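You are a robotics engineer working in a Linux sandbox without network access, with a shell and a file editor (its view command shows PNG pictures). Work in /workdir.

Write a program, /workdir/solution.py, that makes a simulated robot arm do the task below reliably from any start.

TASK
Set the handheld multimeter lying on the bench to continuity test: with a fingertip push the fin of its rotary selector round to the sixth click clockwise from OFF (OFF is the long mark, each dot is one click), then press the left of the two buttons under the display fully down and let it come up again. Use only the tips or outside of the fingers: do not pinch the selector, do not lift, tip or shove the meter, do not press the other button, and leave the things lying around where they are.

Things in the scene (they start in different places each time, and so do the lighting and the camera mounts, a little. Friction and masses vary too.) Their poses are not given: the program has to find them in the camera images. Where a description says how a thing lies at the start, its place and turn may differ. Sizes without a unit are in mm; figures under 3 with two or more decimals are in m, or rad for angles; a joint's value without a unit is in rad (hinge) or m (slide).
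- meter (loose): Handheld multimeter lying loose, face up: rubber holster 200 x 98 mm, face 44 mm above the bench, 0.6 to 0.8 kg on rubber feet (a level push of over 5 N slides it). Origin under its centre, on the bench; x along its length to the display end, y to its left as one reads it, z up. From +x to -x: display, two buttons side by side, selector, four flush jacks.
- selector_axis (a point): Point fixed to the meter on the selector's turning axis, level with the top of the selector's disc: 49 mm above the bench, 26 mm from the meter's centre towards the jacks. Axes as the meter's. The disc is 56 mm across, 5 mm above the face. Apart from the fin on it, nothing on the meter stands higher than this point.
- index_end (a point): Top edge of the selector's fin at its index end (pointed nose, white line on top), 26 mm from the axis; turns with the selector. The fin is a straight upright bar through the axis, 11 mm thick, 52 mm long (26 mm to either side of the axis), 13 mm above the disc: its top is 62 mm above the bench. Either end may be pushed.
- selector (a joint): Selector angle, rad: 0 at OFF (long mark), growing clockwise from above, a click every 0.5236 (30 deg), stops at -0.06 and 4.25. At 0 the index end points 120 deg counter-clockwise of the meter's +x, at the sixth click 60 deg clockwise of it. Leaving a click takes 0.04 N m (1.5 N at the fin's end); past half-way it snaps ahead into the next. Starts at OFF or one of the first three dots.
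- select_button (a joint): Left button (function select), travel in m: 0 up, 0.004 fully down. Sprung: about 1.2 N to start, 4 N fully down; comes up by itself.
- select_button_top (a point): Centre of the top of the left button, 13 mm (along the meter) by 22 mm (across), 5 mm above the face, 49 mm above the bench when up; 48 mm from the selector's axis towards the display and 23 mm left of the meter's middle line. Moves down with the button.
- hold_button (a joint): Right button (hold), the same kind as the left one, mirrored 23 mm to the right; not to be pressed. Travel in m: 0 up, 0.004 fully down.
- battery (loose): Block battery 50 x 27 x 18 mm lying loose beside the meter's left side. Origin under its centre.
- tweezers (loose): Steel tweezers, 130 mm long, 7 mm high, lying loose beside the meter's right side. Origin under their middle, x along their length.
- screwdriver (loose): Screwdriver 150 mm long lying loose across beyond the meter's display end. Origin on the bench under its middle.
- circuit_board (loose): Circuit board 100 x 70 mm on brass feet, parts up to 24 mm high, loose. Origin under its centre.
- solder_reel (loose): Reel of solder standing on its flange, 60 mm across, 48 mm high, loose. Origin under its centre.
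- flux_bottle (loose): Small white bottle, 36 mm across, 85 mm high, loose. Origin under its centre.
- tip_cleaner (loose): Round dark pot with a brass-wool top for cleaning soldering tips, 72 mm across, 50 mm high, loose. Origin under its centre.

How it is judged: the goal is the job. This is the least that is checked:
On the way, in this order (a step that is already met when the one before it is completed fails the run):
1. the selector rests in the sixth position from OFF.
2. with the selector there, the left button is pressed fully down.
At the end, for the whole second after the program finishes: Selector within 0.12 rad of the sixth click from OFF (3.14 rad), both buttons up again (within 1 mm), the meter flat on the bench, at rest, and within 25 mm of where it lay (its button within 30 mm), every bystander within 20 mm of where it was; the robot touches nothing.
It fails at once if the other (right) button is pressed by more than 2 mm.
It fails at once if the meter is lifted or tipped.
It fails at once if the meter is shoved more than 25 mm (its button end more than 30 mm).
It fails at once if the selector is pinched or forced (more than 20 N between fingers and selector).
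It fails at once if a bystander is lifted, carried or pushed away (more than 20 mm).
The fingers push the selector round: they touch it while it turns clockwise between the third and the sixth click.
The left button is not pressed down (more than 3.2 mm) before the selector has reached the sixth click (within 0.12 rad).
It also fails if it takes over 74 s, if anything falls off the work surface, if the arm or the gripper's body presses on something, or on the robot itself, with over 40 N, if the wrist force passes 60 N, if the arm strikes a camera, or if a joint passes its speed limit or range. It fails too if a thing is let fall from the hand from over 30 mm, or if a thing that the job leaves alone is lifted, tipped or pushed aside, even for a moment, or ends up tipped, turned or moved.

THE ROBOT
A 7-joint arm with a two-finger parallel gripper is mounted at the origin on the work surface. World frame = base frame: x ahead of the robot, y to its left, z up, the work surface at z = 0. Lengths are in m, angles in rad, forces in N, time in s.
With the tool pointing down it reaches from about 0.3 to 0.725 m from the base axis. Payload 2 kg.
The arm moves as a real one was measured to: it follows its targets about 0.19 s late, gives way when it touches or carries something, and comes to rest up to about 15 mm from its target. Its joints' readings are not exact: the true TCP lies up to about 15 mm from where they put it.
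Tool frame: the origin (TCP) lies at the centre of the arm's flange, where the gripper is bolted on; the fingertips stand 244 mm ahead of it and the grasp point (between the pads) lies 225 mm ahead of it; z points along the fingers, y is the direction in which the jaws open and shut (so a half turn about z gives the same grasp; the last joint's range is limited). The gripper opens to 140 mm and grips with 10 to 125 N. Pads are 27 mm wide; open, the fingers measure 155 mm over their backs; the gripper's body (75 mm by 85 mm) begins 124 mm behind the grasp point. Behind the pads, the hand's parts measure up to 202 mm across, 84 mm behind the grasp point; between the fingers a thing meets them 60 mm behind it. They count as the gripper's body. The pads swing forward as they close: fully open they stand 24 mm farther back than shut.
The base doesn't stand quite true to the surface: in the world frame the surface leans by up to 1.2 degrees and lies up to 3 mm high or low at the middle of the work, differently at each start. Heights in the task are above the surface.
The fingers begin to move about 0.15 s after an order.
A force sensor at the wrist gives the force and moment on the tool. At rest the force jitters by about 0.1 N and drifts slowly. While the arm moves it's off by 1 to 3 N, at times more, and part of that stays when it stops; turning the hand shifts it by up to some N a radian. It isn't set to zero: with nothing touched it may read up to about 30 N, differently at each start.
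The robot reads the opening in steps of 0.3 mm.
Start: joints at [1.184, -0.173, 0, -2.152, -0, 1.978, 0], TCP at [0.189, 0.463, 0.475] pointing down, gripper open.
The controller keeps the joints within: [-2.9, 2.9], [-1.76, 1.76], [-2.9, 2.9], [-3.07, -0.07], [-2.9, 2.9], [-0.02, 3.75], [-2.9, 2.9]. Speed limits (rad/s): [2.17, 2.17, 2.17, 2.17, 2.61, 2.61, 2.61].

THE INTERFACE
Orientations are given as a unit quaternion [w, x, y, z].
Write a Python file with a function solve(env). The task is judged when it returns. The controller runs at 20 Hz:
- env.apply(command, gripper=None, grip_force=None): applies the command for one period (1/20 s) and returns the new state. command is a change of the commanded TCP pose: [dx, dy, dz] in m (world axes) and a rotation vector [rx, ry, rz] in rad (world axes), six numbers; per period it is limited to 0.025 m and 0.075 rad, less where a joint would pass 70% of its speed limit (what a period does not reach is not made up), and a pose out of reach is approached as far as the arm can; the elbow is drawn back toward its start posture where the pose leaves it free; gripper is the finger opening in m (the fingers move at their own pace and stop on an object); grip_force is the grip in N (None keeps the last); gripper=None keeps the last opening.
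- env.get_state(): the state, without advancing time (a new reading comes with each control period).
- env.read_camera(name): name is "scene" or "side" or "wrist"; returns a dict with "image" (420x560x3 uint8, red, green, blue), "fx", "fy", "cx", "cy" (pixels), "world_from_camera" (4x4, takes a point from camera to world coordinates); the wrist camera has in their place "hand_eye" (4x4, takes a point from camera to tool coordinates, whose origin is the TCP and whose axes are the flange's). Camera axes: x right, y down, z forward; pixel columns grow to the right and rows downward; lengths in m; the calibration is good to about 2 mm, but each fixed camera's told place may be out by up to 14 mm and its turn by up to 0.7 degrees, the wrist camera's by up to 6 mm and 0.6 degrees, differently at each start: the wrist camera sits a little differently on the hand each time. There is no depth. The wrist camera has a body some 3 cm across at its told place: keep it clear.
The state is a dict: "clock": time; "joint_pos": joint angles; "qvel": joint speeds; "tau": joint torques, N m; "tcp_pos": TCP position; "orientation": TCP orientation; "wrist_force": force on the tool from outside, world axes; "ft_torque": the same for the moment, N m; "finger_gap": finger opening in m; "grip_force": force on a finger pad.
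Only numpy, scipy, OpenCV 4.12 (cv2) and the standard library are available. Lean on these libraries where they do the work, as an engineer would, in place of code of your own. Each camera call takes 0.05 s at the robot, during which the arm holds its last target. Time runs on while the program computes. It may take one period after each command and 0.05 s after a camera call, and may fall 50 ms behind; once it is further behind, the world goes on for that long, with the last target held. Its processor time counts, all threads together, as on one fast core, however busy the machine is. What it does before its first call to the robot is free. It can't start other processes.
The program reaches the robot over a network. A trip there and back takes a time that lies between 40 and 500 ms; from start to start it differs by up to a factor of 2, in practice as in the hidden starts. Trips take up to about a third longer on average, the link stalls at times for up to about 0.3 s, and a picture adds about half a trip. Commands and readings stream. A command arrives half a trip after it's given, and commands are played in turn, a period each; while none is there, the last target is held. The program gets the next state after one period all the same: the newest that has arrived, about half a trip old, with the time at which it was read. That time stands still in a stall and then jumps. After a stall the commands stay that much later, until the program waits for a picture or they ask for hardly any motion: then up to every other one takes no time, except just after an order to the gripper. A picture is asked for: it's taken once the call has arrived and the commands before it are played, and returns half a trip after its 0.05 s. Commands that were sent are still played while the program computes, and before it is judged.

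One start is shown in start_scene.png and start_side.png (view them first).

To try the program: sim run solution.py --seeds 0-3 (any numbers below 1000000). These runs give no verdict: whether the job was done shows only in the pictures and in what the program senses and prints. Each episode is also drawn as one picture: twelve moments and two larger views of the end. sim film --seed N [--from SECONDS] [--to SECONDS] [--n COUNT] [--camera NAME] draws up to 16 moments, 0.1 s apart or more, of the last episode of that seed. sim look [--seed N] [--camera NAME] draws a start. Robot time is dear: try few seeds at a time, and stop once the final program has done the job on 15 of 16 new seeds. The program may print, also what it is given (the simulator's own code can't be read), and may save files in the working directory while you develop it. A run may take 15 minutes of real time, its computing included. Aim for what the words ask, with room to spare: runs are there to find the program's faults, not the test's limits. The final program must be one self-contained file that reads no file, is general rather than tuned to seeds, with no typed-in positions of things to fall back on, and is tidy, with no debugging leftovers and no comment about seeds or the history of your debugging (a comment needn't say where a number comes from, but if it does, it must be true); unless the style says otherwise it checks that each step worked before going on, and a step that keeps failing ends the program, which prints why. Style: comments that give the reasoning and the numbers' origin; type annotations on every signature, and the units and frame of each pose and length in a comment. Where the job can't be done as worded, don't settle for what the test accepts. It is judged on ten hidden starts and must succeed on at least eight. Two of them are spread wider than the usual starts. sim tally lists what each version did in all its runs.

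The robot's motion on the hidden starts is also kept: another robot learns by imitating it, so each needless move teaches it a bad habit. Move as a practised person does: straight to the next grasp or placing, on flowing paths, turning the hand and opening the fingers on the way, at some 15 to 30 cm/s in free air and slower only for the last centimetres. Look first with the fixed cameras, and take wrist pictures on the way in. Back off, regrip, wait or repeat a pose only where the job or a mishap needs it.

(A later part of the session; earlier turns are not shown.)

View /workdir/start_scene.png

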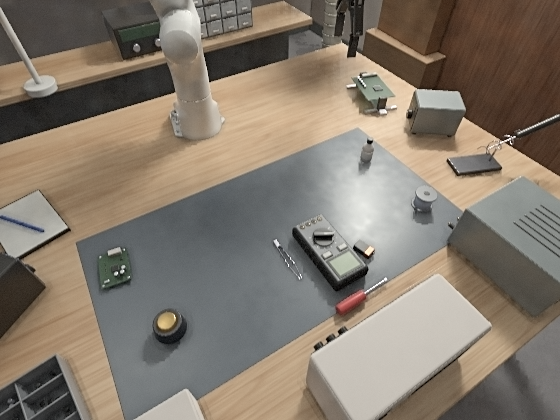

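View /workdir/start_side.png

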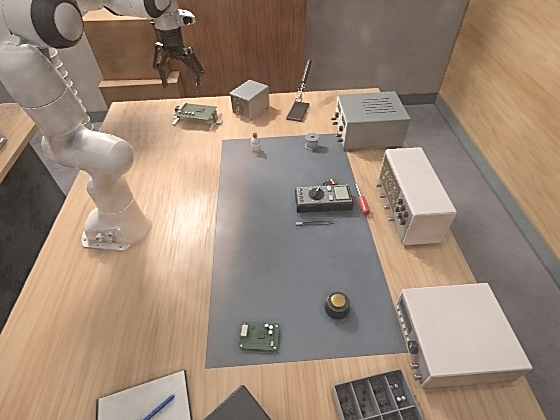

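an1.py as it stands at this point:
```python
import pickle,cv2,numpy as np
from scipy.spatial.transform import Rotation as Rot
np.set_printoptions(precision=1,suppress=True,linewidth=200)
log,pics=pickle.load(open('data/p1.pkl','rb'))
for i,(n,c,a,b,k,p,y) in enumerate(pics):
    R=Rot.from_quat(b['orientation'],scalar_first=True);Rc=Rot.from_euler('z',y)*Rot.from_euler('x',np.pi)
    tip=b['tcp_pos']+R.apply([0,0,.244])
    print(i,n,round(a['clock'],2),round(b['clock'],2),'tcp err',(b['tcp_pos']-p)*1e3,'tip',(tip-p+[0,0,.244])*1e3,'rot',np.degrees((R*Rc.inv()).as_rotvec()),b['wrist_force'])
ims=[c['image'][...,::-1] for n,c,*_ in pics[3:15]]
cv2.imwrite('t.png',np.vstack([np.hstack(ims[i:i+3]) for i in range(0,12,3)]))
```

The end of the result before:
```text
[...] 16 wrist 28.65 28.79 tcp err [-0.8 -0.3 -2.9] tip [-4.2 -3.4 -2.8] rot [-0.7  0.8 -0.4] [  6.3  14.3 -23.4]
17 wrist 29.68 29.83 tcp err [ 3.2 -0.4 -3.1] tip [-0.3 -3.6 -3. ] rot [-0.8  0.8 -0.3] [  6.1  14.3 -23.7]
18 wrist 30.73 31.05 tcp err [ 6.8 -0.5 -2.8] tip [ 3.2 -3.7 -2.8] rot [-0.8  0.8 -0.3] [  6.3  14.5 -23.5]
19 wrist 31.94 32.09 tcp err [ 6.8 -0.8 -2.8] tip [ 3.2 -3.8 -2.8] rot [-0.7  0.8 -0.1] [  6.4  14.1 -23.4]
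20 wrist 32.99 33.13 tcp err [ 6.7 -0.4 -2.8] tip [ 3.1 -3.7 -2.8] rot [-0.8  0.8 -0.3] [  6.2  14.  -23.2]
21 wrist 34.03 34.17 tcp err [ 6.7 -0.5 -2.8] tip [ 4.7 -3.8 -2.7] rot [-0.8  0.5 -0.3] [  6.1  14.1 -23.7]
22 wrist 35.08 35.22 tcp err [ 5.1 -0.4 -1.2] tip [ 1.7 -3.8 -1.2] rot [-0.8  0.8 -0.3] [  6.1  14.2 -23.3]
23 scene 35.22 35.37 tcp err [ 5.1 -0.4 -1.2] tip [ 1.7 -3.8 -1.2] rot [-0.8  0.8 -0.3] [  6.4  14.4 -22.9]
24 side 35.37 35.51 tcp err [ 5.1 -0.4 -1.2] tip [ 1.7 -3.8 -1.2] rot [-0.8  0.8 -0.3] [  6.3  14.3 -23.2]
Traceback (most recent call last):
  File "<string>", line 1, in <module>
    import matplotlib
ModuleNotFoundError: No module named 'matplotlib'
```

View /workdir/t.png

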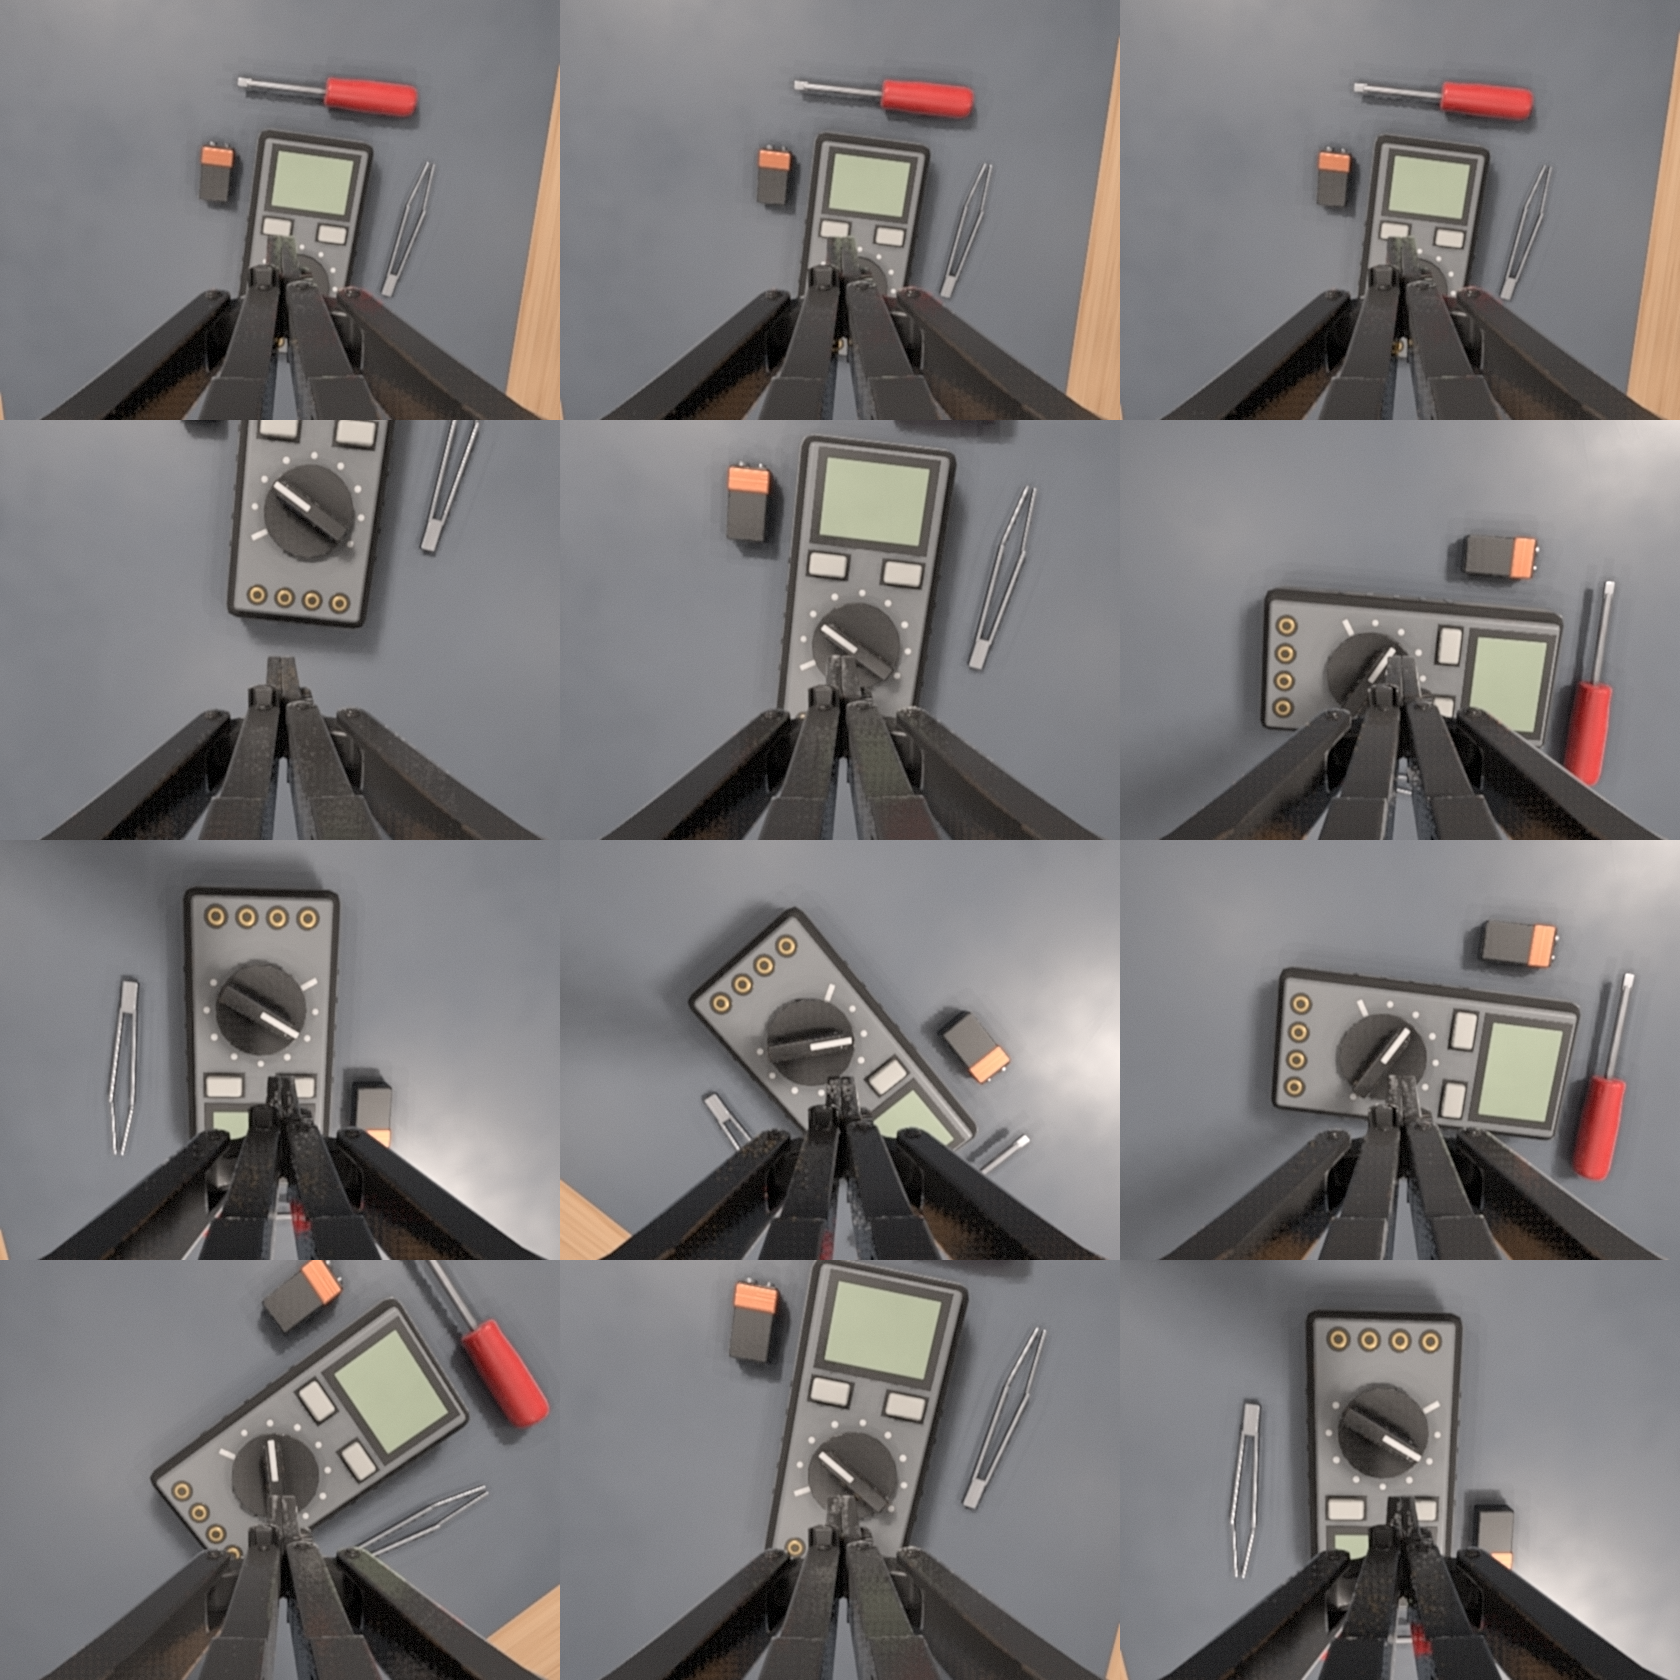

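```bash
cd /workdir; cat > kin.py <<'E'
import numpy as np, cv2
from scipy.spatial.transform import Rotation as Rot
DH=[(0,.333,0),(0,0,-np.pi/2),(0,.316,np.pi/2),(.0825,0,np.pi/2),(-.0825,.384,-np.pi/2),(0,0,np.pi/2),(.088,.107,np.pi/2)]
def fk(q):
    T=np.eye(4);Z=[];O=[]
    for (a,d,al),t in zip(DH,q):
        ca,sa,c,s=np.cos(al),np.sin(al),np.cos(t),np.sin(t)
        T=T@np.array([[c,-s,0,a],[s*ca,c*ca,-sa,-d*sa],[s*sa,c*sa,ca,d*ca],[0,0,0,1]]);Z.append(T[:3,2]);O.append(T[:3,3])
    Z=np.array(Z);O=np.array(O)
    return T,np.vstack([np.cross(Z,T[:3,3]-O).T,Z.T])
def plot(rows,fn,t=None,W=1800,H=190):
    out=[]
    for name,ys in rows:
        im=np.full((H,W,3),255,np.uint8);lo=min(np.min(y) for y in ys);hi=max(np.max(y) for y in ys)+1e-9
        tt=np.arange(len(ys[0])) if t is None else np.asarray(t);x=(tt-tt[0])/(tt[-1]-tt[0])*(W-1)
        for s in range(int(tt[0])+1,int(tt[-1])+1):
            if t is not None:
                xx=int((s-tt[0])/(tt[-1]-tt[0])*(W-1));cv2.line(im,(xx,0),(xx,H),(230,230,230));cv2.putText(im,str(s),(xx,H-3),0,.35,(0,0,0))
        f=lambda y:H-5-(y-lo)/(hi-lo)*(H-10)
        if lo<0<hi: cv2.line(im,(0,int(f(0))),(W,int(f(0))),(170,170,170))
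        for y,c in zip(ys,[(0,0,220),(0,160,0),(220,0,0),(0,0,0),(200,0,200),(0,160,200)]):
            cv2.polylines(im,[np.c_[x,f(np.asarray(y))].astype(np.int32)],False,c,1,cv2.LINE_AA)
        cv2.putText(im,f'{name} [{lo:.2f},{hi:.2f}]',(5,15),0,.5,(0,0,0));im[-1]=0;out.append(im)
    cv2.imwrite(fn,np.vstack(out))
E
cat > an2.py <<'E'
import pickle
from kin import *
np.set_printoptions(precision=4,suppress=True,linewidth=200)
log,pics=pickle.load(open('data/p1.pkl','rb'))
s=log[100][2];T,J=fk(s['joint_pos']);print(T,s['tcp_pos'],Rot.from_quat(s['orientation'],scalar_first=True).as_matrix())
q0=np.array([1.184,-0.173,0,-2.152,0,1.978,0]);q=q0.copy();Q=[]
for p,y,s in log:
    R=(Rot.from_euler('z',y)*Rot.from_euler('x',np.pi)).as_matrix()
    for _ in range(3):
        T,J=fk(q);e=np.r_[p-T[:3,3],Rot.from_matrix(R@T[:3,:3].T).as_rotvec()];Jp=np.linalg.pinv(J)
        q=q+Jp@e+0.02*(np.eye(7)-Jp@J)@(q0-q)
    Q.append(q)
Q=np.array(Q);M=np.array([s['joint_pos'] for _,_,s in log]);t=np.array([s['clock'] for _,_,s in log])
print(M[::40]);print(Q[::40])
k=90
plot([(f'q{j+1} mrad',[1e3*Q[k:,j],1e3*M[k:,j]]) for j in range(7)],'t.png',t[k:])
E
python an2.py
```

View /workdir/t.png

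```text
[[ 0.0025 -1.      0.0004  0.5812]
 [-1.     -0.0025 -0.0028  0.0002]
 [ 0.0028 -0.0004 -1.      0.4102]
 [ 0.      0.      0.      1.    ]] [0.5812 0.0002 0.4102] [[ 0.0025 -1.      0.0004]
 [-1.     -0.0025 -0.0028]
 [ 0.0028 -0.0004 -1.    ]]
[[ 1.184  -0.1742 -0.0002 -2.151  -0.      1.9786  0.    ]
 [ 0.7164 -0.2864 -0.1988 -2.3348 -0.0456  2.0427  0.7893]
 [ 0.2364  0.1161 -0.2276 -1.9754  0.0209  2.0929  1.5521]
 [-0.0639  0.2453 -0.1941 -1.98    0.0363  2.2059  1.3034]
 [-0.0684  0.2482 -0.0539 -2.0065  0.0354  2.2364  1.4168]
 [-0.157   0.2463  0.0911 -2.0115 -0.0142  2.2397  0.0682]
 [-0.1512  0.2456  0.1134 -2.0125 -0.021   2.2404 -0.7488]
 [-0.1114  0.2456  0.0886 -2.0121 -0.0308  2.2424 -1.2521]
 [-0.013   0.2832 -0.0548 -1.9538  0.0075  2.2424 -0.1897]
 [ 0.0021  0.2849 -0.1076 -1.9516  0.025   2.2424  0.6103]
 [ 0.0008  0.2587 -0.1218 -1.9979  0.0258  2.2424  1.3474]
 [-0.1375  0.285   0.08   -1.9522 -0.0192  2.2424 -0.0311]
 [-0.1778  0.2502  0.1652 -2.0105 -0.0415  2.2424 -1.4726]
 [-0.1042  0.249   0.088  -2.0094 -0.0414  2.2433 -1.4858]
 [-0.0656  0.2473  0.0474 -2.011  -0.032   2.2433 -1.4937]
 [-0.0494  0.2468  0.0305 -2.0112 -0.027   2.2433 -1.497 ]]
[[ 1.1839 -0.1737 -0.0001 -2.15   -0.      1.9763  0.0001]
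 [ 0.6505 -0.2179 -0.284  -2.2935 -0.0695  2.083   1.0347]
 [ 0.6204  0.151  -0.6299 -1.9567  0.1015  2.0769  1.5174]
 [ 0.4405  0.3383 -0.7418 -1.9596  0.2798  2.1945  1.1322]
 [ 0.5822  0.3035 -0.7381 -2.028   0.2591  2.239   1.2753]
 [ 0.4411  0.254  -0.5317 -2.0426  0.1653  2.256  -0.1758]
 [ 0.3596  0.2405 -0.4097 -2.0422  0.1232  2.2597 -1.2052]
 [ 0.3754  0.2851 -0.4266 -1.9844  0.1489  2.2397 -1.0899]
 [ 0.4111  0.3371 -0.5119 -1.9297  0.2042  2.2161 -0.2004]
 [ 0.4707  0.337  -0.6081 -1.9526  0.2392  2.2187  0.4933]
 [ 0.5714  0.3091 -0.7241 -2.0176  0.259   2.2359  1.1756]
 [ 0.3692  0.3228 -0.4518 -1.9371  0.175   2.222  -0.4487]
 [ 0.3306  0.2373 -0.3657 -2.0412  0.1092  2.2604 -1.5953]
 [ 0.3272  0.2603 -0.3645 -2.0097  0.1182  2.2501 -1.6005]
 [ 0.3405  0.2382 -0.3758 -2.0411  0.1125  2.2601 -1.5973]
 [ 0.3445  0.2328 -0.3804 -2.0378  0.1104  2.2515 -1.5962]]
```

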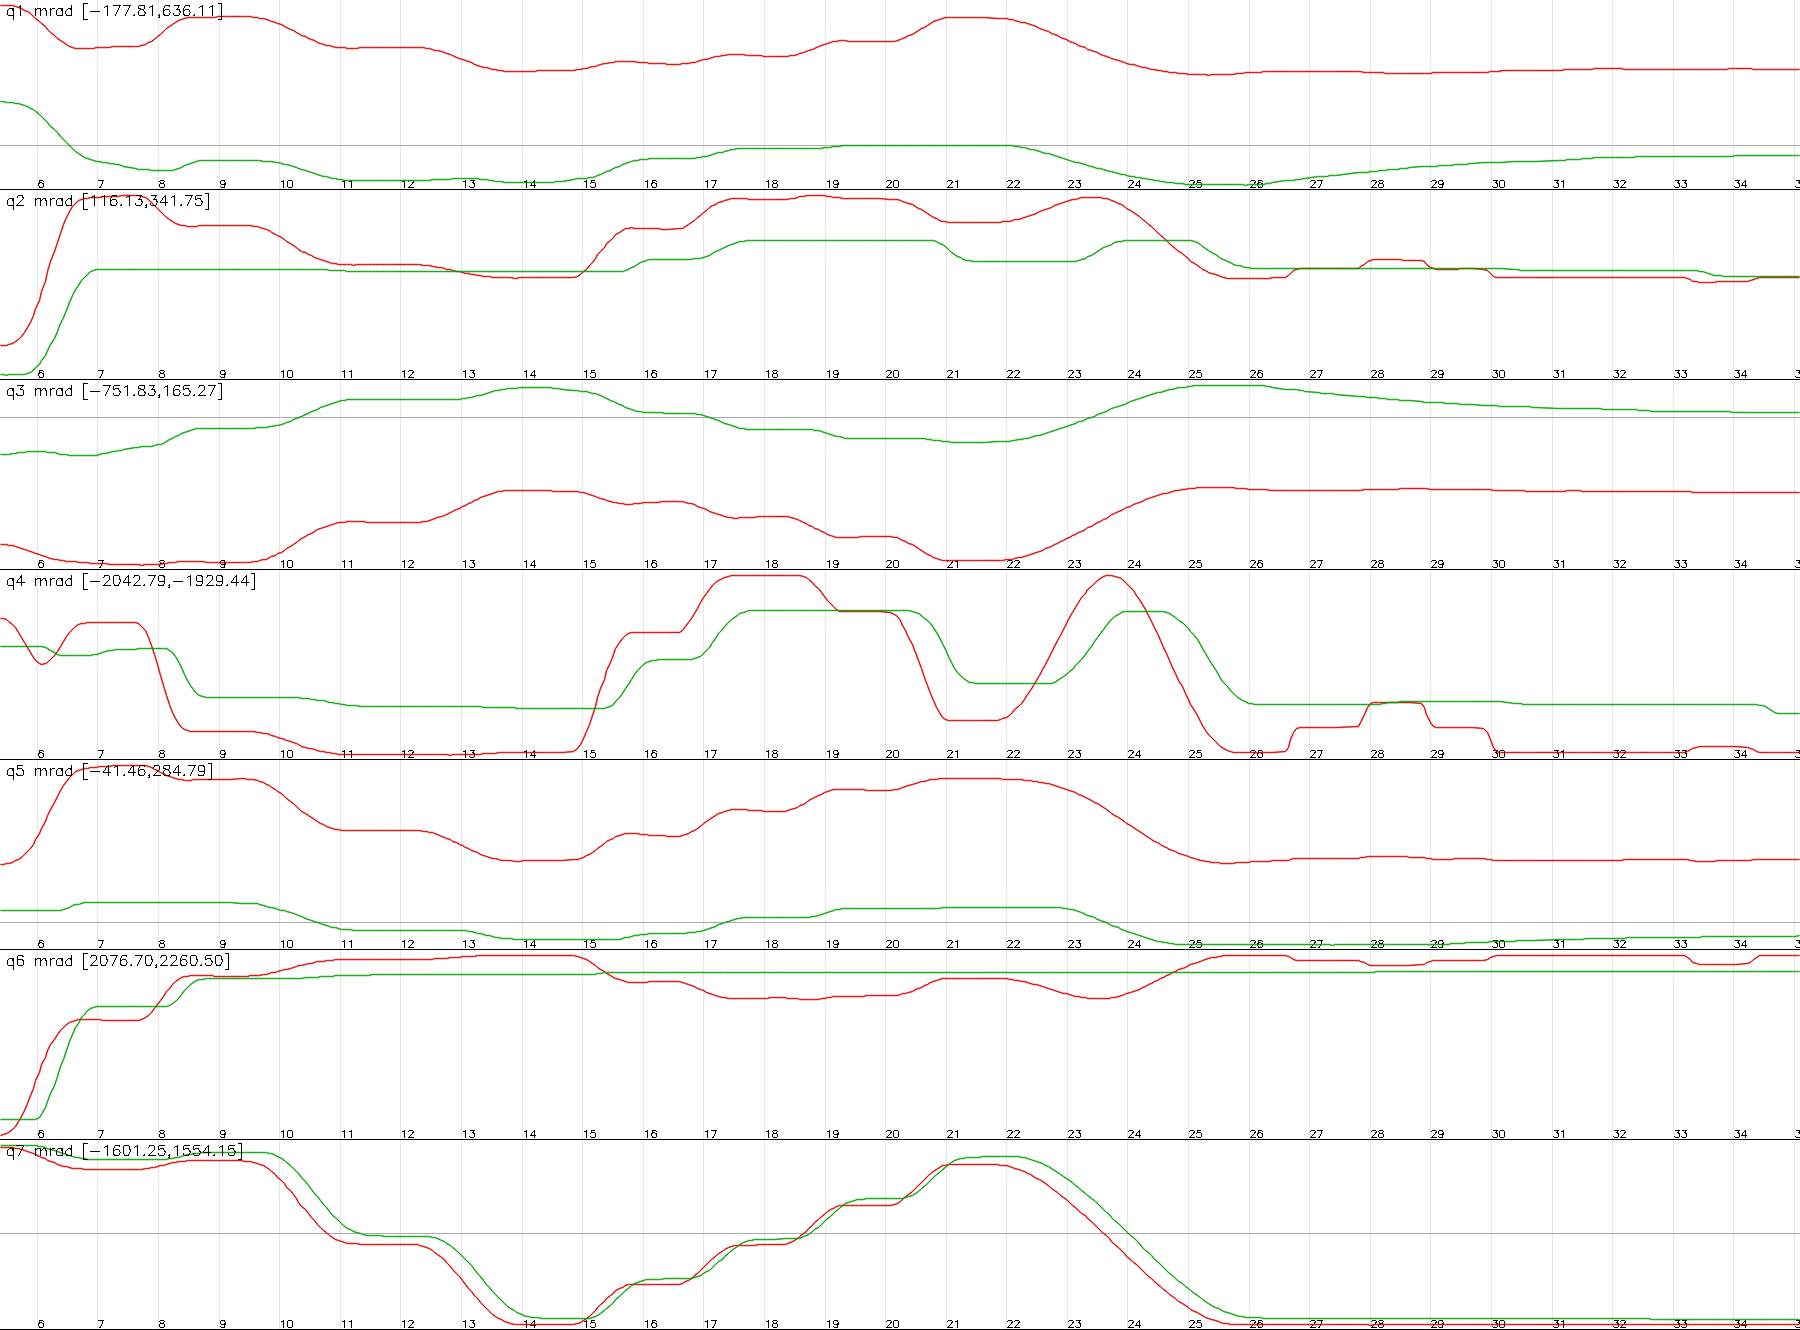

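```bash
cd /workdir; cat > an3.py <<'E'
import pickle
from kin import *
np.set_printoptions(precision=3,suppress=True,linewidth=200)
log,pics=pickle.load(open('data/p1.pkl','rb'))
M=np.array([s['joint_pos'] for _,_,s in log]);t=np.array([s['clock'] for _,_,s in log]);V=np.array([s['qvel'] for _,_,s in log]);TAU=np.array([s['tau'] for _,_,s in log])
q0=np.array([1.184,-0.173,0,-2.152,0,1.978,0])
def ik(g,w):
    q=q0.copy();Q=[]
    for p,y,s in log:
        R=(Rot.from_euler('z',y)*Rot.from_euler('x',np.pi)).as_matrix()
        for it in range(3):
            T,J=fk(q);e=np.r_[p-T[:3,3],Rot.from_matrix(R@T[:3,:3].T).as_rotvec()];Jp=np.linalg.pinv(J)
            q=q+Jp@e+(it==0)*g*(np.eye(7)-Jp@J)@(w*(q0-q))
        Q.append(q)
    return np.array(Q)
best=None
for w in [np.array([0,0,1,0,0,0,0.]),np.array([0,1,1,1,1,1,0.]),np.array([0,0,1,0,1,0,0.])]:
  for g in [0.01,0.02,0.03,0.04,0.05,0.07,0.1]:
    Q=ik(g,w);e=np.std(Q[:-5,2]-M[5:,2]);print(w,g,e)
    if best is None or e<best[0]: best=(e,Q)
Q=best[1];np.save('data/Q1.npy',Q)
k=90
plot([(f'q{j+1} mrad',[1e3*Q[k:,j],1e3*M[k:,j]]) for j in range(7)],'t.png',t[k:])
plot([(f'tau{j+1}',[TAU[k:,j]]) for j in range(7)],'t2.png',t[k:])
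print(np.diff(t)[100:200])
E
python an3.py
```

View /workdir/t.png

View /workdir/t2.png

```text
[0. 0. 1. 0. 0. 0. 0.] 0.01 0.08959970607189016
[0. 0. 1. 0. 0. 0. 0.] 0.02 0.04615697406516338
[0. 0. 1. 0. 0. 0. 0.] 0.03 0.015375113263461021
[0. 0. 1. 0. 0. 0. 0.] 0.04 0.014088907733111543
[0. 0. 1. 0. 0. 0. 0.] 0.05 0.029752745270896077
[0. 0. 1. 0. 0. 0. 0.] 0.07 0.05273668795534078
[0. 0. 1. 0. 0. 0. 0.] 0.1 0.07279041887333683
[0. 1. 1. 1. 1. 1. 0.] 0.01 0.08456585914661403
[0. 1. 1. 1. 1. 1. 0.] 0.02 0.03787636244772011
[0. 1. 1. 1. 1. 1. 0.] 0.03 0.010142029456511784
[0. 1. 1. 1. 1. 1. 0.] 0.04 0.021847891861107565
[0. 1. 1. 1. 1. 1. 0.] 0.05 0.03771858077472453
[0. 1. 1. 1. 1. 1. 0.] 0.07 0.05949606929193842
[0. 1. 1. 1. 1. 1. 0.] 0.1 0.0779508666051321
[0. 0. 1. 0. 1. 0. 0.] 0.01 0.08702057077884905
[0. 0. 1. 0. 1. 0. 0.] 0.02 0.04163679934453683
[0. 0. 1. 0. 1. 0. 0.] 0.03 0.011825428332173395
[0. 0. 1. 0. 1. 0. 0.] 0.04 0.018232120592296456
[0. 0. 1. 0. 1. 0. 0.] 0.05 0.034205653596889624
[0. 0. 1. 0. 1. 0. 0.] 0.07 0.05662035621318204
[0. 0. 1. 0. 1. 0. 0.] 0.1 0.07583375501786116
[0.05  0.042 0.058 0.042 0.058 0.042 0.05  0.05  0.05  0.058 0.042 0.05  0.058 0.05  0.05  0.042 0.058 0.042 0.05  0.058 0.05  0.05  0.05  0.042 0.05  0.058 0.05  0.05  0.05  0.05  0.042 0.2   0.05
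 0.05  0.058 0.05  0.05  0.05  0.05  0.05  0.042 0.058 0.05  0.05  0.042 0.05  0.05  0.058 0.05  0.05  0.042 0.058 0.05  0.05  0.05  0.042 0.058 0.042 0.058 0.05  0.05  0.05  0.05  0.192 0.05  0.05
 0.05  0.042 0.058 0.042 0.058 0.05  0.05  0.042 0.058 0.042 0.058 0.05  0.042 0.058 0.05  0.05  0.042 0.05  0.058 0.05  0.05  0.05  0.05  0.05  0.05  0.042 0.058 0.05  0.042 0.05  0.058 0.05  0.05
 0.042]
```

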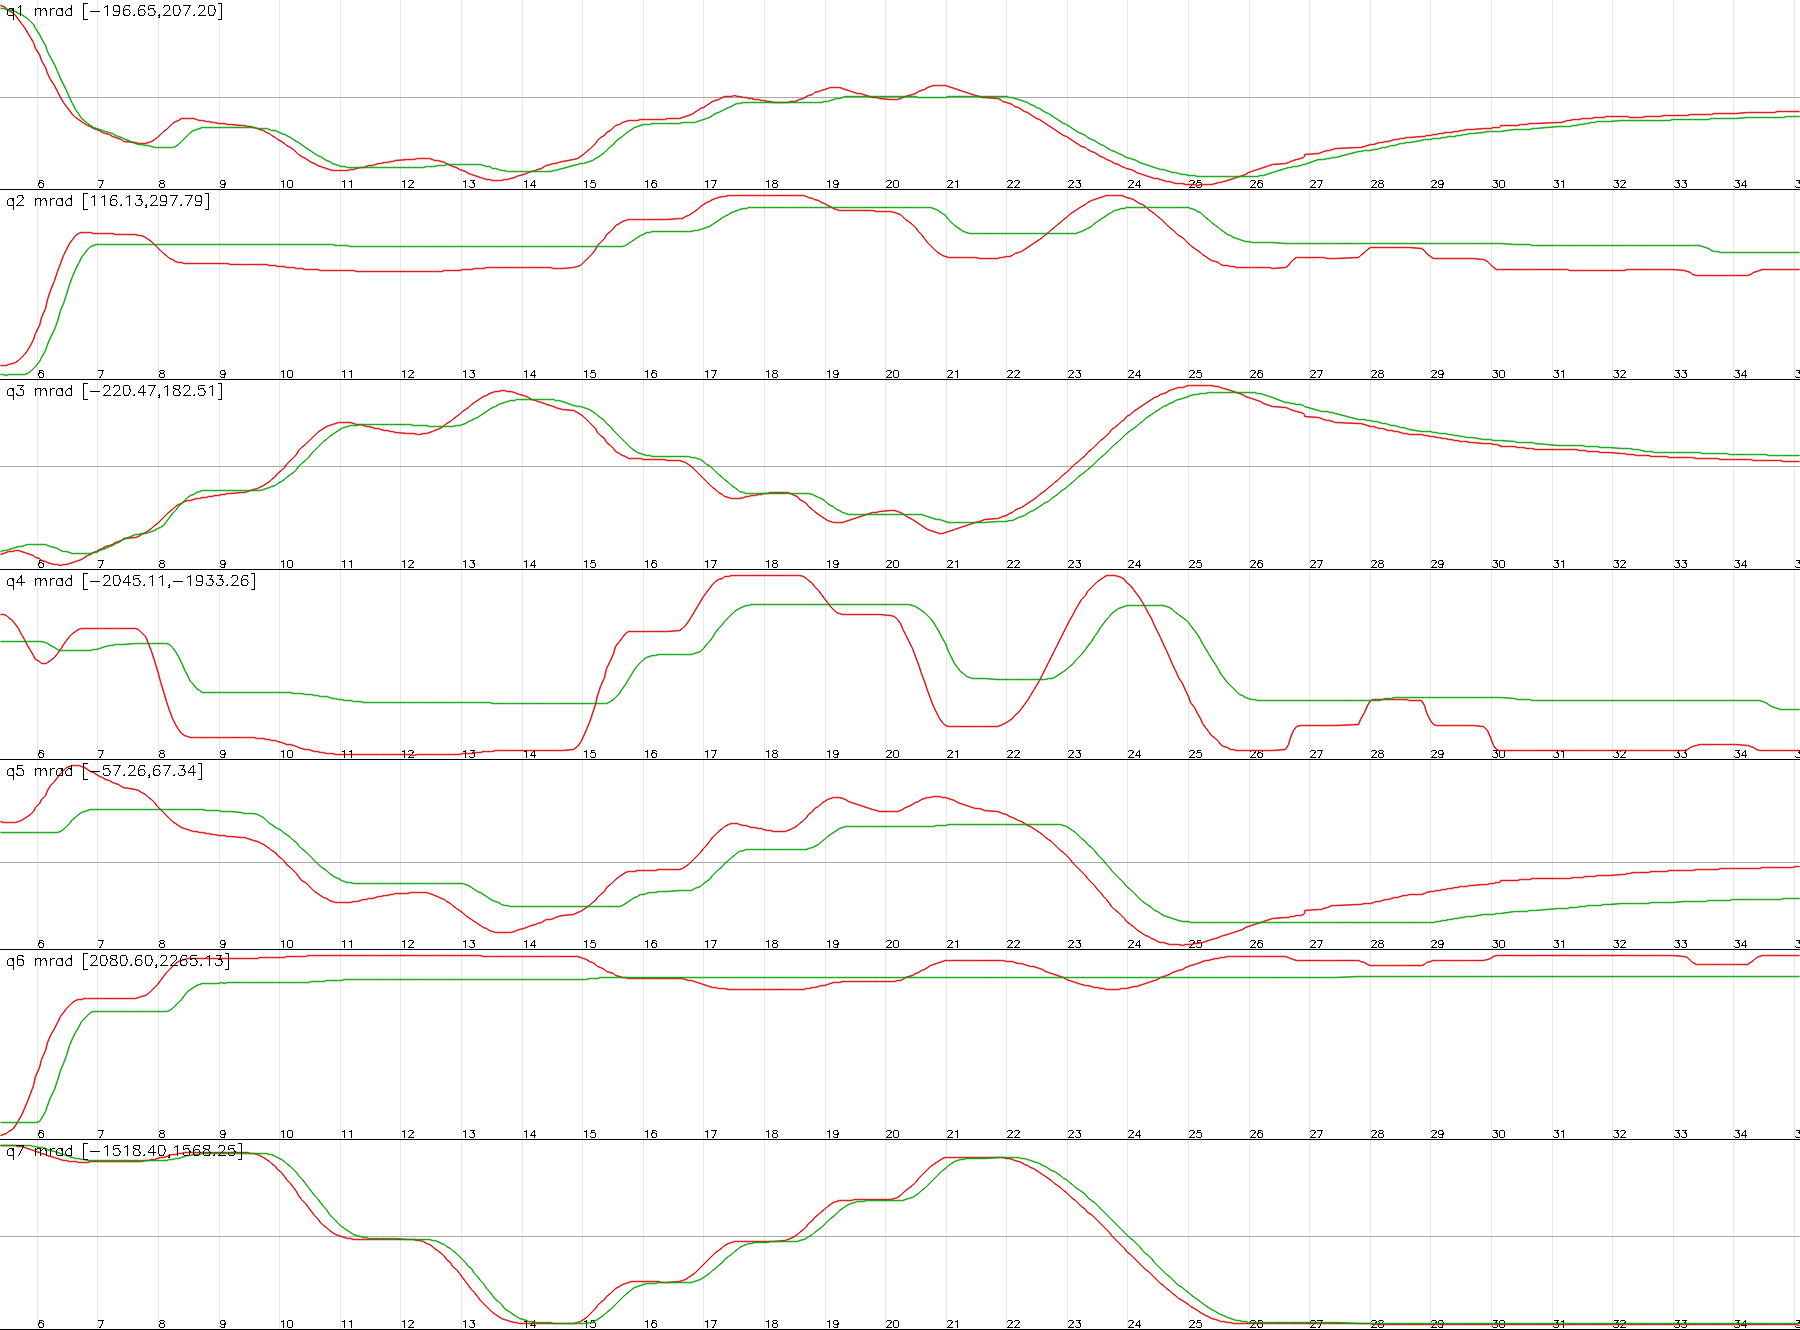

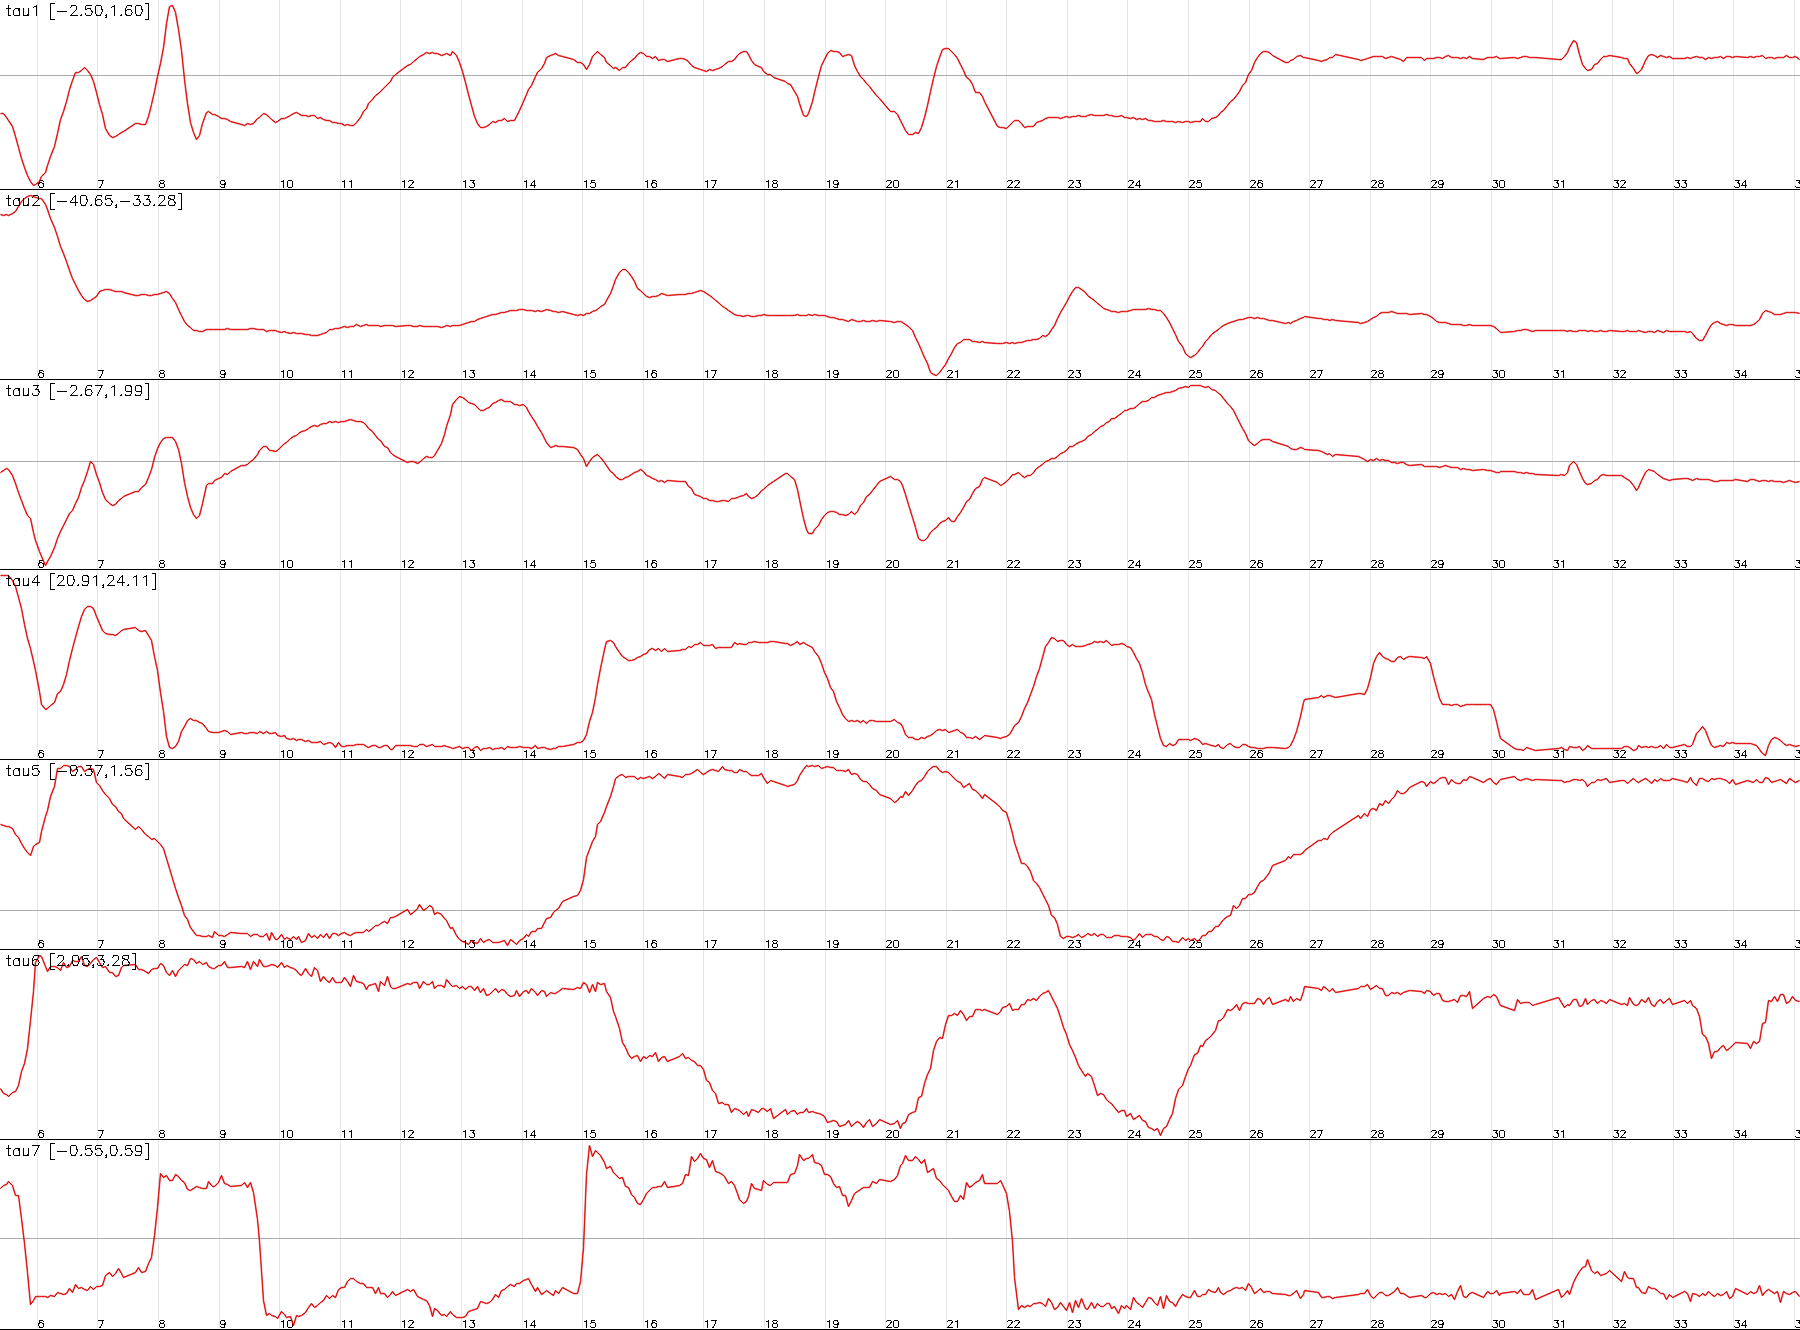

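```bash
cd /workdir; cat >> kin.py <<'E'
MASS=[4.97,.647,3.229,3.588,1.226,1.667,.7355,1.1]
COM=[(.0039,.0021,-.0476),(-.0031,-.0287,.0035),(.0275,.0393,-.0665),(-.0532,.1044,.0275),(-.012,.0411,-.0384),(.0601,-.0141,-.0105),(.0105,-.0043,.0616-.107),(0,0,.07)]
INE=[.01,.02,.03,.028,.025,.004,.01,.004]
def dyn(q):
    T=np.eye(4);Z=[];O=[];Ts=[]
    for (a,d,al),t in zip(DH,q):
        ca,sa,c,s=np.cos(al),np.sin(al),np.cos(t),np.sin(t)
        T=T@np.array([[c,-s,0,a],[s*ca,c*ca,-sa,-d*sa],[s*sa,c*sa,ca,d*ca],[0,0,0,1]]);Z.append(T[:3,2]);O.append(T[:3,3]);Ts.append(T)
    Z=np.array(Z);O=np.array(O);M=np.zeros((7,7));G=[]
    for i in range(8):
        k=min(i,6);c=(Ts[k]@np.r_[COM[i],1])[:3];m=(np.arange(7)<=k)
        Jv=np.cross(Z,c-O).T*m;Jw=Z.T*m;M+=MASS[i]*Jv.T@Jv+INE[i]*Jw.T@Jw;G.append(9.81*MASS[i]*Jv[2])
    return M,np.array(G)
E
cat > an4.py <<'E'
import pickle
from kin import *
from scipy.optimize import least_squares
np.set_printoptions(precision=3,suppress=True,linewidth=200)
log,pics=pickle.load(open('data/p1.pkl','rb'))
M=np.array([s['joint_pos'] for _,_,s in log]);t=np.array([s['clock'] for _,_,s in log]);V=np.array([s['qvel'] for _,_,s in log]);TAU=np.array([s['tau'] for _,_,s in log])
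q0=np.array([1.184,-0.173,0,-2.152,0,1.978,0])
def ik(g,w):
    q=q0.copy();Q=[]
    for p,y,s in log:
        R=(Rot.from_euler('z',y)*Rot.from_euler('x',np.pi)).as_matrix()
        for it in range(2):
            T,J=fk(q);e=np.r_[p-T[:3,3],Rot.from_matrix(R@T[:3,:3].T).as_rotvec()];Jp=np.linalg.pinv(J)
            q=q+Jp@e+(it==0)*g*(np.eye(7)-Jp@J)@(w*(q0-q))
        Q.append(q)
    return np.array(Q)
Js=[fk(q)[1] for q in M];Gs=[dyn(q)[1] for q in M]
for w in [np.array([0,0,1,0,0,0,0.]),np.array([0,1,1,1,1,1,0.]),np.array([0,0,1,0,1,0,0.])]:
 for g in [.025,.03,.035]:
  Q=ik(g,w)
  for d in [0.08,.11,.14,.17]:
    Qd=np.array([np.interp(t-d,t,Q[:,j]) for j in range(7)]).T
    A=[];b=[]
    for i in range(90,len(t)):
        e=Qd[i]-M[i];J=Js[i];v=V[i]
        A.append(np.c_[np.diag(e),J[:3].T@J[:3]@e,J[3:].T@J[3:]@e,-np.diag(v),-J[:3].T@J[:3]@v,-J[3:].T@J[3:]@v,Gs[i][2:].T,np.eye(7)]);b.append(TAU[i])
    A=np.vstack(A);b=np.hstack(b);x=np.linalg.lstsq(A,b,rcond=None)[0];print(w,g,d,np.std(A@x-b).round(4),x[:18].round(1))
E
python an4.py
```

```text
[0. 0. 1. 0. 0. 0. 0.] 0.025 0.08 0.2498 [ -6.3  30.   -4.5  27.4  27.1  20.6   6.4 323.7   7.6  -5.7   4.5 -11.    5.1  -5.1   2.2   0.9  51.1   1.4]
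[0. 0. 1. 0. 0. 0. 0.] 0.025 0.11 0.238 [ -5.6  27.5  -5.   24.3  26.8  24.    8.2 410.2  12.5  -5.4   4.9 -11.1   4.1  -5.2   2.3   1.1  53.8   1.9]
[0. 0. 1. 0. 0. 0. 0.] 0.025 0.14 0.2378 [ -4.7  25.2  -5.5  21.   26.3  27.6   8.7 498.6  15.9  -5.1   5.5 -11.3   3.4  -5.5   2.2   1.   51.5   1.9]
[0. 0. 1. 0. 0. 0. 0.] 0.025 0.17 0.2538 [ -4.4  24.7  -5.8  19.   25.6  29.1   7.9 543.6  14.3  -4.9   5.9 -11.2   2.7  -6.    1.6   0.7  41.7   1.2]
[0. 0. 1. 0. 0. 0. 0.] 0.03 0.08 0.2423 [ -2.2  30.8   9.3  27.5  38.1  25.6   7.6 309.5   7.4  -6.6   4.1  -9.7   5.1   0.8   3.1   1.1  50.5   1.3]
[0. 0. 1. 0. 0. 0. 0.] 0.03 0.11 0.2295 [ -1.3  28.4   8.8  24.2  38.3  29.7   9.4 396.   12.5  -6.3   4.6 -10.2   4.    0.5   3.2   1.2  53.5   1.9]
[0. 0. 1. 0. 0. 0. 0.] 0.03 0.14 0.2291 [  0.5  26.3   7.4  20.5  38.   33.9   9.5 486.   16.1  -6.    5.2 -10.9   3.1   0.1   3.1   1.1  51.8   1.9]
[0. 0. 1. 0. 0. 0. 0.] 0.03 0.17 0.2457 [  1.5  26.    5.7  18.   37.6  36.    8.5 534.9  14.5  -6.    5.6 -11.3   2.4  -0.5   2.4   0.8  42.7   1.2]
[0. 0. 1. 0. 0. 0. 0.] 0.035 0.08 0.1747 [ 33.5  32.6  44.4  32.1  37.6  22.5   8.1 257.2   7.7   1.    5.    2.5   7.6   4.8   2.2   1.3  37.3   1.2]
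[0. 0. 1. 0. 0. 0. 0.] 0.035 0.11 0.1534 [ 32.1  29.9  47.8  29.1  38.2  26.6   8.6 344.3  14.1   0.2   5.3   1.4   6.5   4.2   2.4   1.2  41.3   2. ]
[0. 0. 1. 0. 0. 0. 0.] 0.035 0.14 0.1518 [ 34.1  27.6  46.8  25.6  38.2  30.9   7.8 432.   18.4  -0.2   5.8  -0.5   5.5   3.8   2.4   1.   40.7   2.1]
[0. 0. 1. 0. 0. 0. 0.] 0.035 0.17 0.178 [ 37.4  27.5  42.   23.4  37.8  33.1   6.8 473.5  16.7  -0.9   6.   -2.5   4.6   3.6   1.8   0.7  32.7   1.3]
[0. 1. 1. 1. 1. 1. 0.] 0.025 0.08 0.2485 [ -3.4  30.5   1.6  27.3  33.7  23.8   7.4 315.7   7.4  -6.5   4.3 -10.7   4.9  -0.5   2.7   1.1  51.5   1.3]
[0. 1. 1. 1. 1. 1. 0.] 0.025 0.11 0.2359 [ -2.8  28.1   1.4  24.1  33.9  27.7   9.1 402.6  12.5  -6.2   4.7 -11.1   3.9  -0.7   2.9   1.2  54.3   1.8]
[0. 1. 1. 1. 1. 1. 0.] 0.025 0.14 0.2351 [ -1.9  25.9   0.9  20.6  33.7  31.8   9.1 492.5  16.1  -5.9   5.4 -11.5   3.1  -1.    2.8   1.   52.4   1.9]
[0. 1. 1. 1. 1. 1. 0.] 0.025 0.17 0.2511 [ -1.4  25.4   0.3  18.2  33.4  33.8   8.2 540.3  14.5  -5.8   5.8 -11.7   2.4  -1.7   2.1   0.7  42.9   1.2]
[0. 1. 1. 1. 1. 1. 0.] 0.03 0.08 0.1978 [ 28.   31.3  31.   31.1  37.1  23.5   8.4 265.6   7.3  -2.2   4.3  -1.2   6.8   6.2   2.4   1.5  42.    1.1]
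[0. 1. 1. 1. 1. 1. 0.] 0.03 0.11 0.1803 [ 25.6  28.6  34.2  28.   38.1  27.7   9.1 352.2  13.5  -3.    4.6  -2.    5.7   5.6   2.7   1.4  46.    1.9]
[0. 1. 1. 1. 1. 1. 0.] 0.03 0.14 0.1785 [ 25.5  26.2  34.7  24.4  38.6  32.2   8.1 442.5  17.9  -3.4   5.2  -3.4   4.7   5.1   2.7   1.   45.4   2. ]
[0. 1. 1. 1. 1. 1. 0.] 0.03 0.17 0.2003 [ 27.   26.   32.2  22.   38.5  34.6   7.1 488.   16.2  -4.    5.5  -4.9   3.8   4.6   2.1   0.8  37.1   1.2]
[0. 1. 1. 1. 1. 1. 0.] 0.035 0.08 0.1025 [ 40.2  32.9  43.1  30.6  33.2  18.9   9.2 265.4   6.5   7.    6.8   6.9   7.2   4.3   1.2   1.5  32.4   1. ]
[0. 1. 1. 1. 1. 1. 0.] 0.035 0.11 0.0675 [ 38.3  30.2  46.2  27.2  33.9  22.8   9.9 354.8  11.6   5.7   7.1   6.1   5.9   4.1   1.6   1.4  36.8   1.6]
[0. 1. 1. 1. 1. 1. 0.] 0.035 0.14 0.0742 [ 37.   27.9  46.6  23.5  34.6  27.2   9.  444.4  15.    4.6   7.6   4.4   4.9   3.9   1.6   1.1  36.3   1.7]
[0. 1. 1. 1. 1. 1. 0.] 0.035 0.17 0.1212 [ 38.2  28.   43.4  21.8  34.9  29.1   8.7 478.5  12.5   3.7   7.7   2.3   4.1   3.9   1.1   0.8  27.4   0.9]
[0. 0. 1. 0. 1. 0. 0.] 0.025 0.08 0.25 [ -5.3  30.3  -2.   27.1  30.9  22.5   7.  320.8   7.4  -6.2   4.4 -11.1   4.9  -2.7   2.5   1.   51.5   1.3]
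[0. 0. 1. 0. 1. 0. 0.] 0.025 0.11 0.2378 [ -4.6  27.9  -2.4  24.   30.8  26.1   8.8 407.6  12.4  -5.9   4.9 -11.3   4.   -2.8   2.6   1.2  54.2   1.8]
[0. 0. 1. 0. 1. 0. 0.] 0.025 0.14 0.2374 [ -3.7  25.7  -2.9  20.6  30.4  30.    9.1 496.8  15.9  -5.5   5.5 -11.6   3.2  -3.2   2.5   1.   52.1   1.8]
[0. 0. 1. 0. 1. 0. 0.] 0.025 0.17 0.2533 [ -3.3  25.2  -3.4  18.4  29.9  31.7   8.2 543.3  14.3  -5.4   5.9 -11.6   2.5  -3.7   1.9   0.7  42.4   1.2]
[0. 0. 1. 0. 1. 0. 0.] 0.03 0.08 0.2272 [  8.9  30.8  22.2  29.2  39.   25.3   7.9 289.7   7.6  -5.5   4.   -5.9   5.9   3.6   2.9   1.2  47.5   1.3]
[0. 0. 1. 0. 1. 0. 0.] 0.03 0.11 0.2121 [  8.9  28.3  23.3  26.1  39.6  29.5   8.9 376.2  13.4  -5.5   4.4  -6.8   4.8   3.2   3.1   1.2  50.9   2. ]
[0. 0. 1. 0. 1. 0. 0.] 0.03 0.14 0.2107 [ 10.4  26.1  22.6  22.4  39.7  34.    8.5 466.5  17.4  -5.4   5.1  -7.8   3.9   2.8   3.    1.   49.7   2. ]
[0. 0. 1. 0. 1. 0. 0.] 0.03 0.17 0.2292 [ 11.8  25.8  20.2  19.9  39.4  36.3   7.5 515.3  15.7  -5.7   5.4  -8.8   3.1   2.3   2.4   0.7  41.    1.2]
[0. 0. 1. 0. 1. 0. 0.] 0.035 0.08 0.1128 [ 48.7  33.4  46.   32.5  34.3  19.7   9.1 245.    6.7   6.9   6.3   6.7   8.1   5.8   1.4   1.6  30.7   1. ]
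[0. 0. 1. 0. 1. 0. 0.] 0.035 0.11 0.0801 [ 46.6  30.7  49.8  29.4  35.   23.5   9.8 331.3  12.3   5.5   6.5   5.9   6.9   5.3   1.7   1.5  35.2   1.7]
[0. 0. 1. 0. 1. 0. 0.] 0.035 0.14 0.0822 [ 45.9  28.5  50.2  25.9  35.5  27.7   8.8 418.1  16.2   4.3   6.9   4.1   5.8   4.9   1.8   1.1  34.8   1.7]
[0. 0. 1. 0. 1. 0. 0.] 0.035 0.17 0.125 [ 48.   28.5  46.5  24.1  35.5  29.7   8.1 452.1  14.2   3.2   7.    1.9   5.    4.7   1.2   0.9  26.6   1. ]
```

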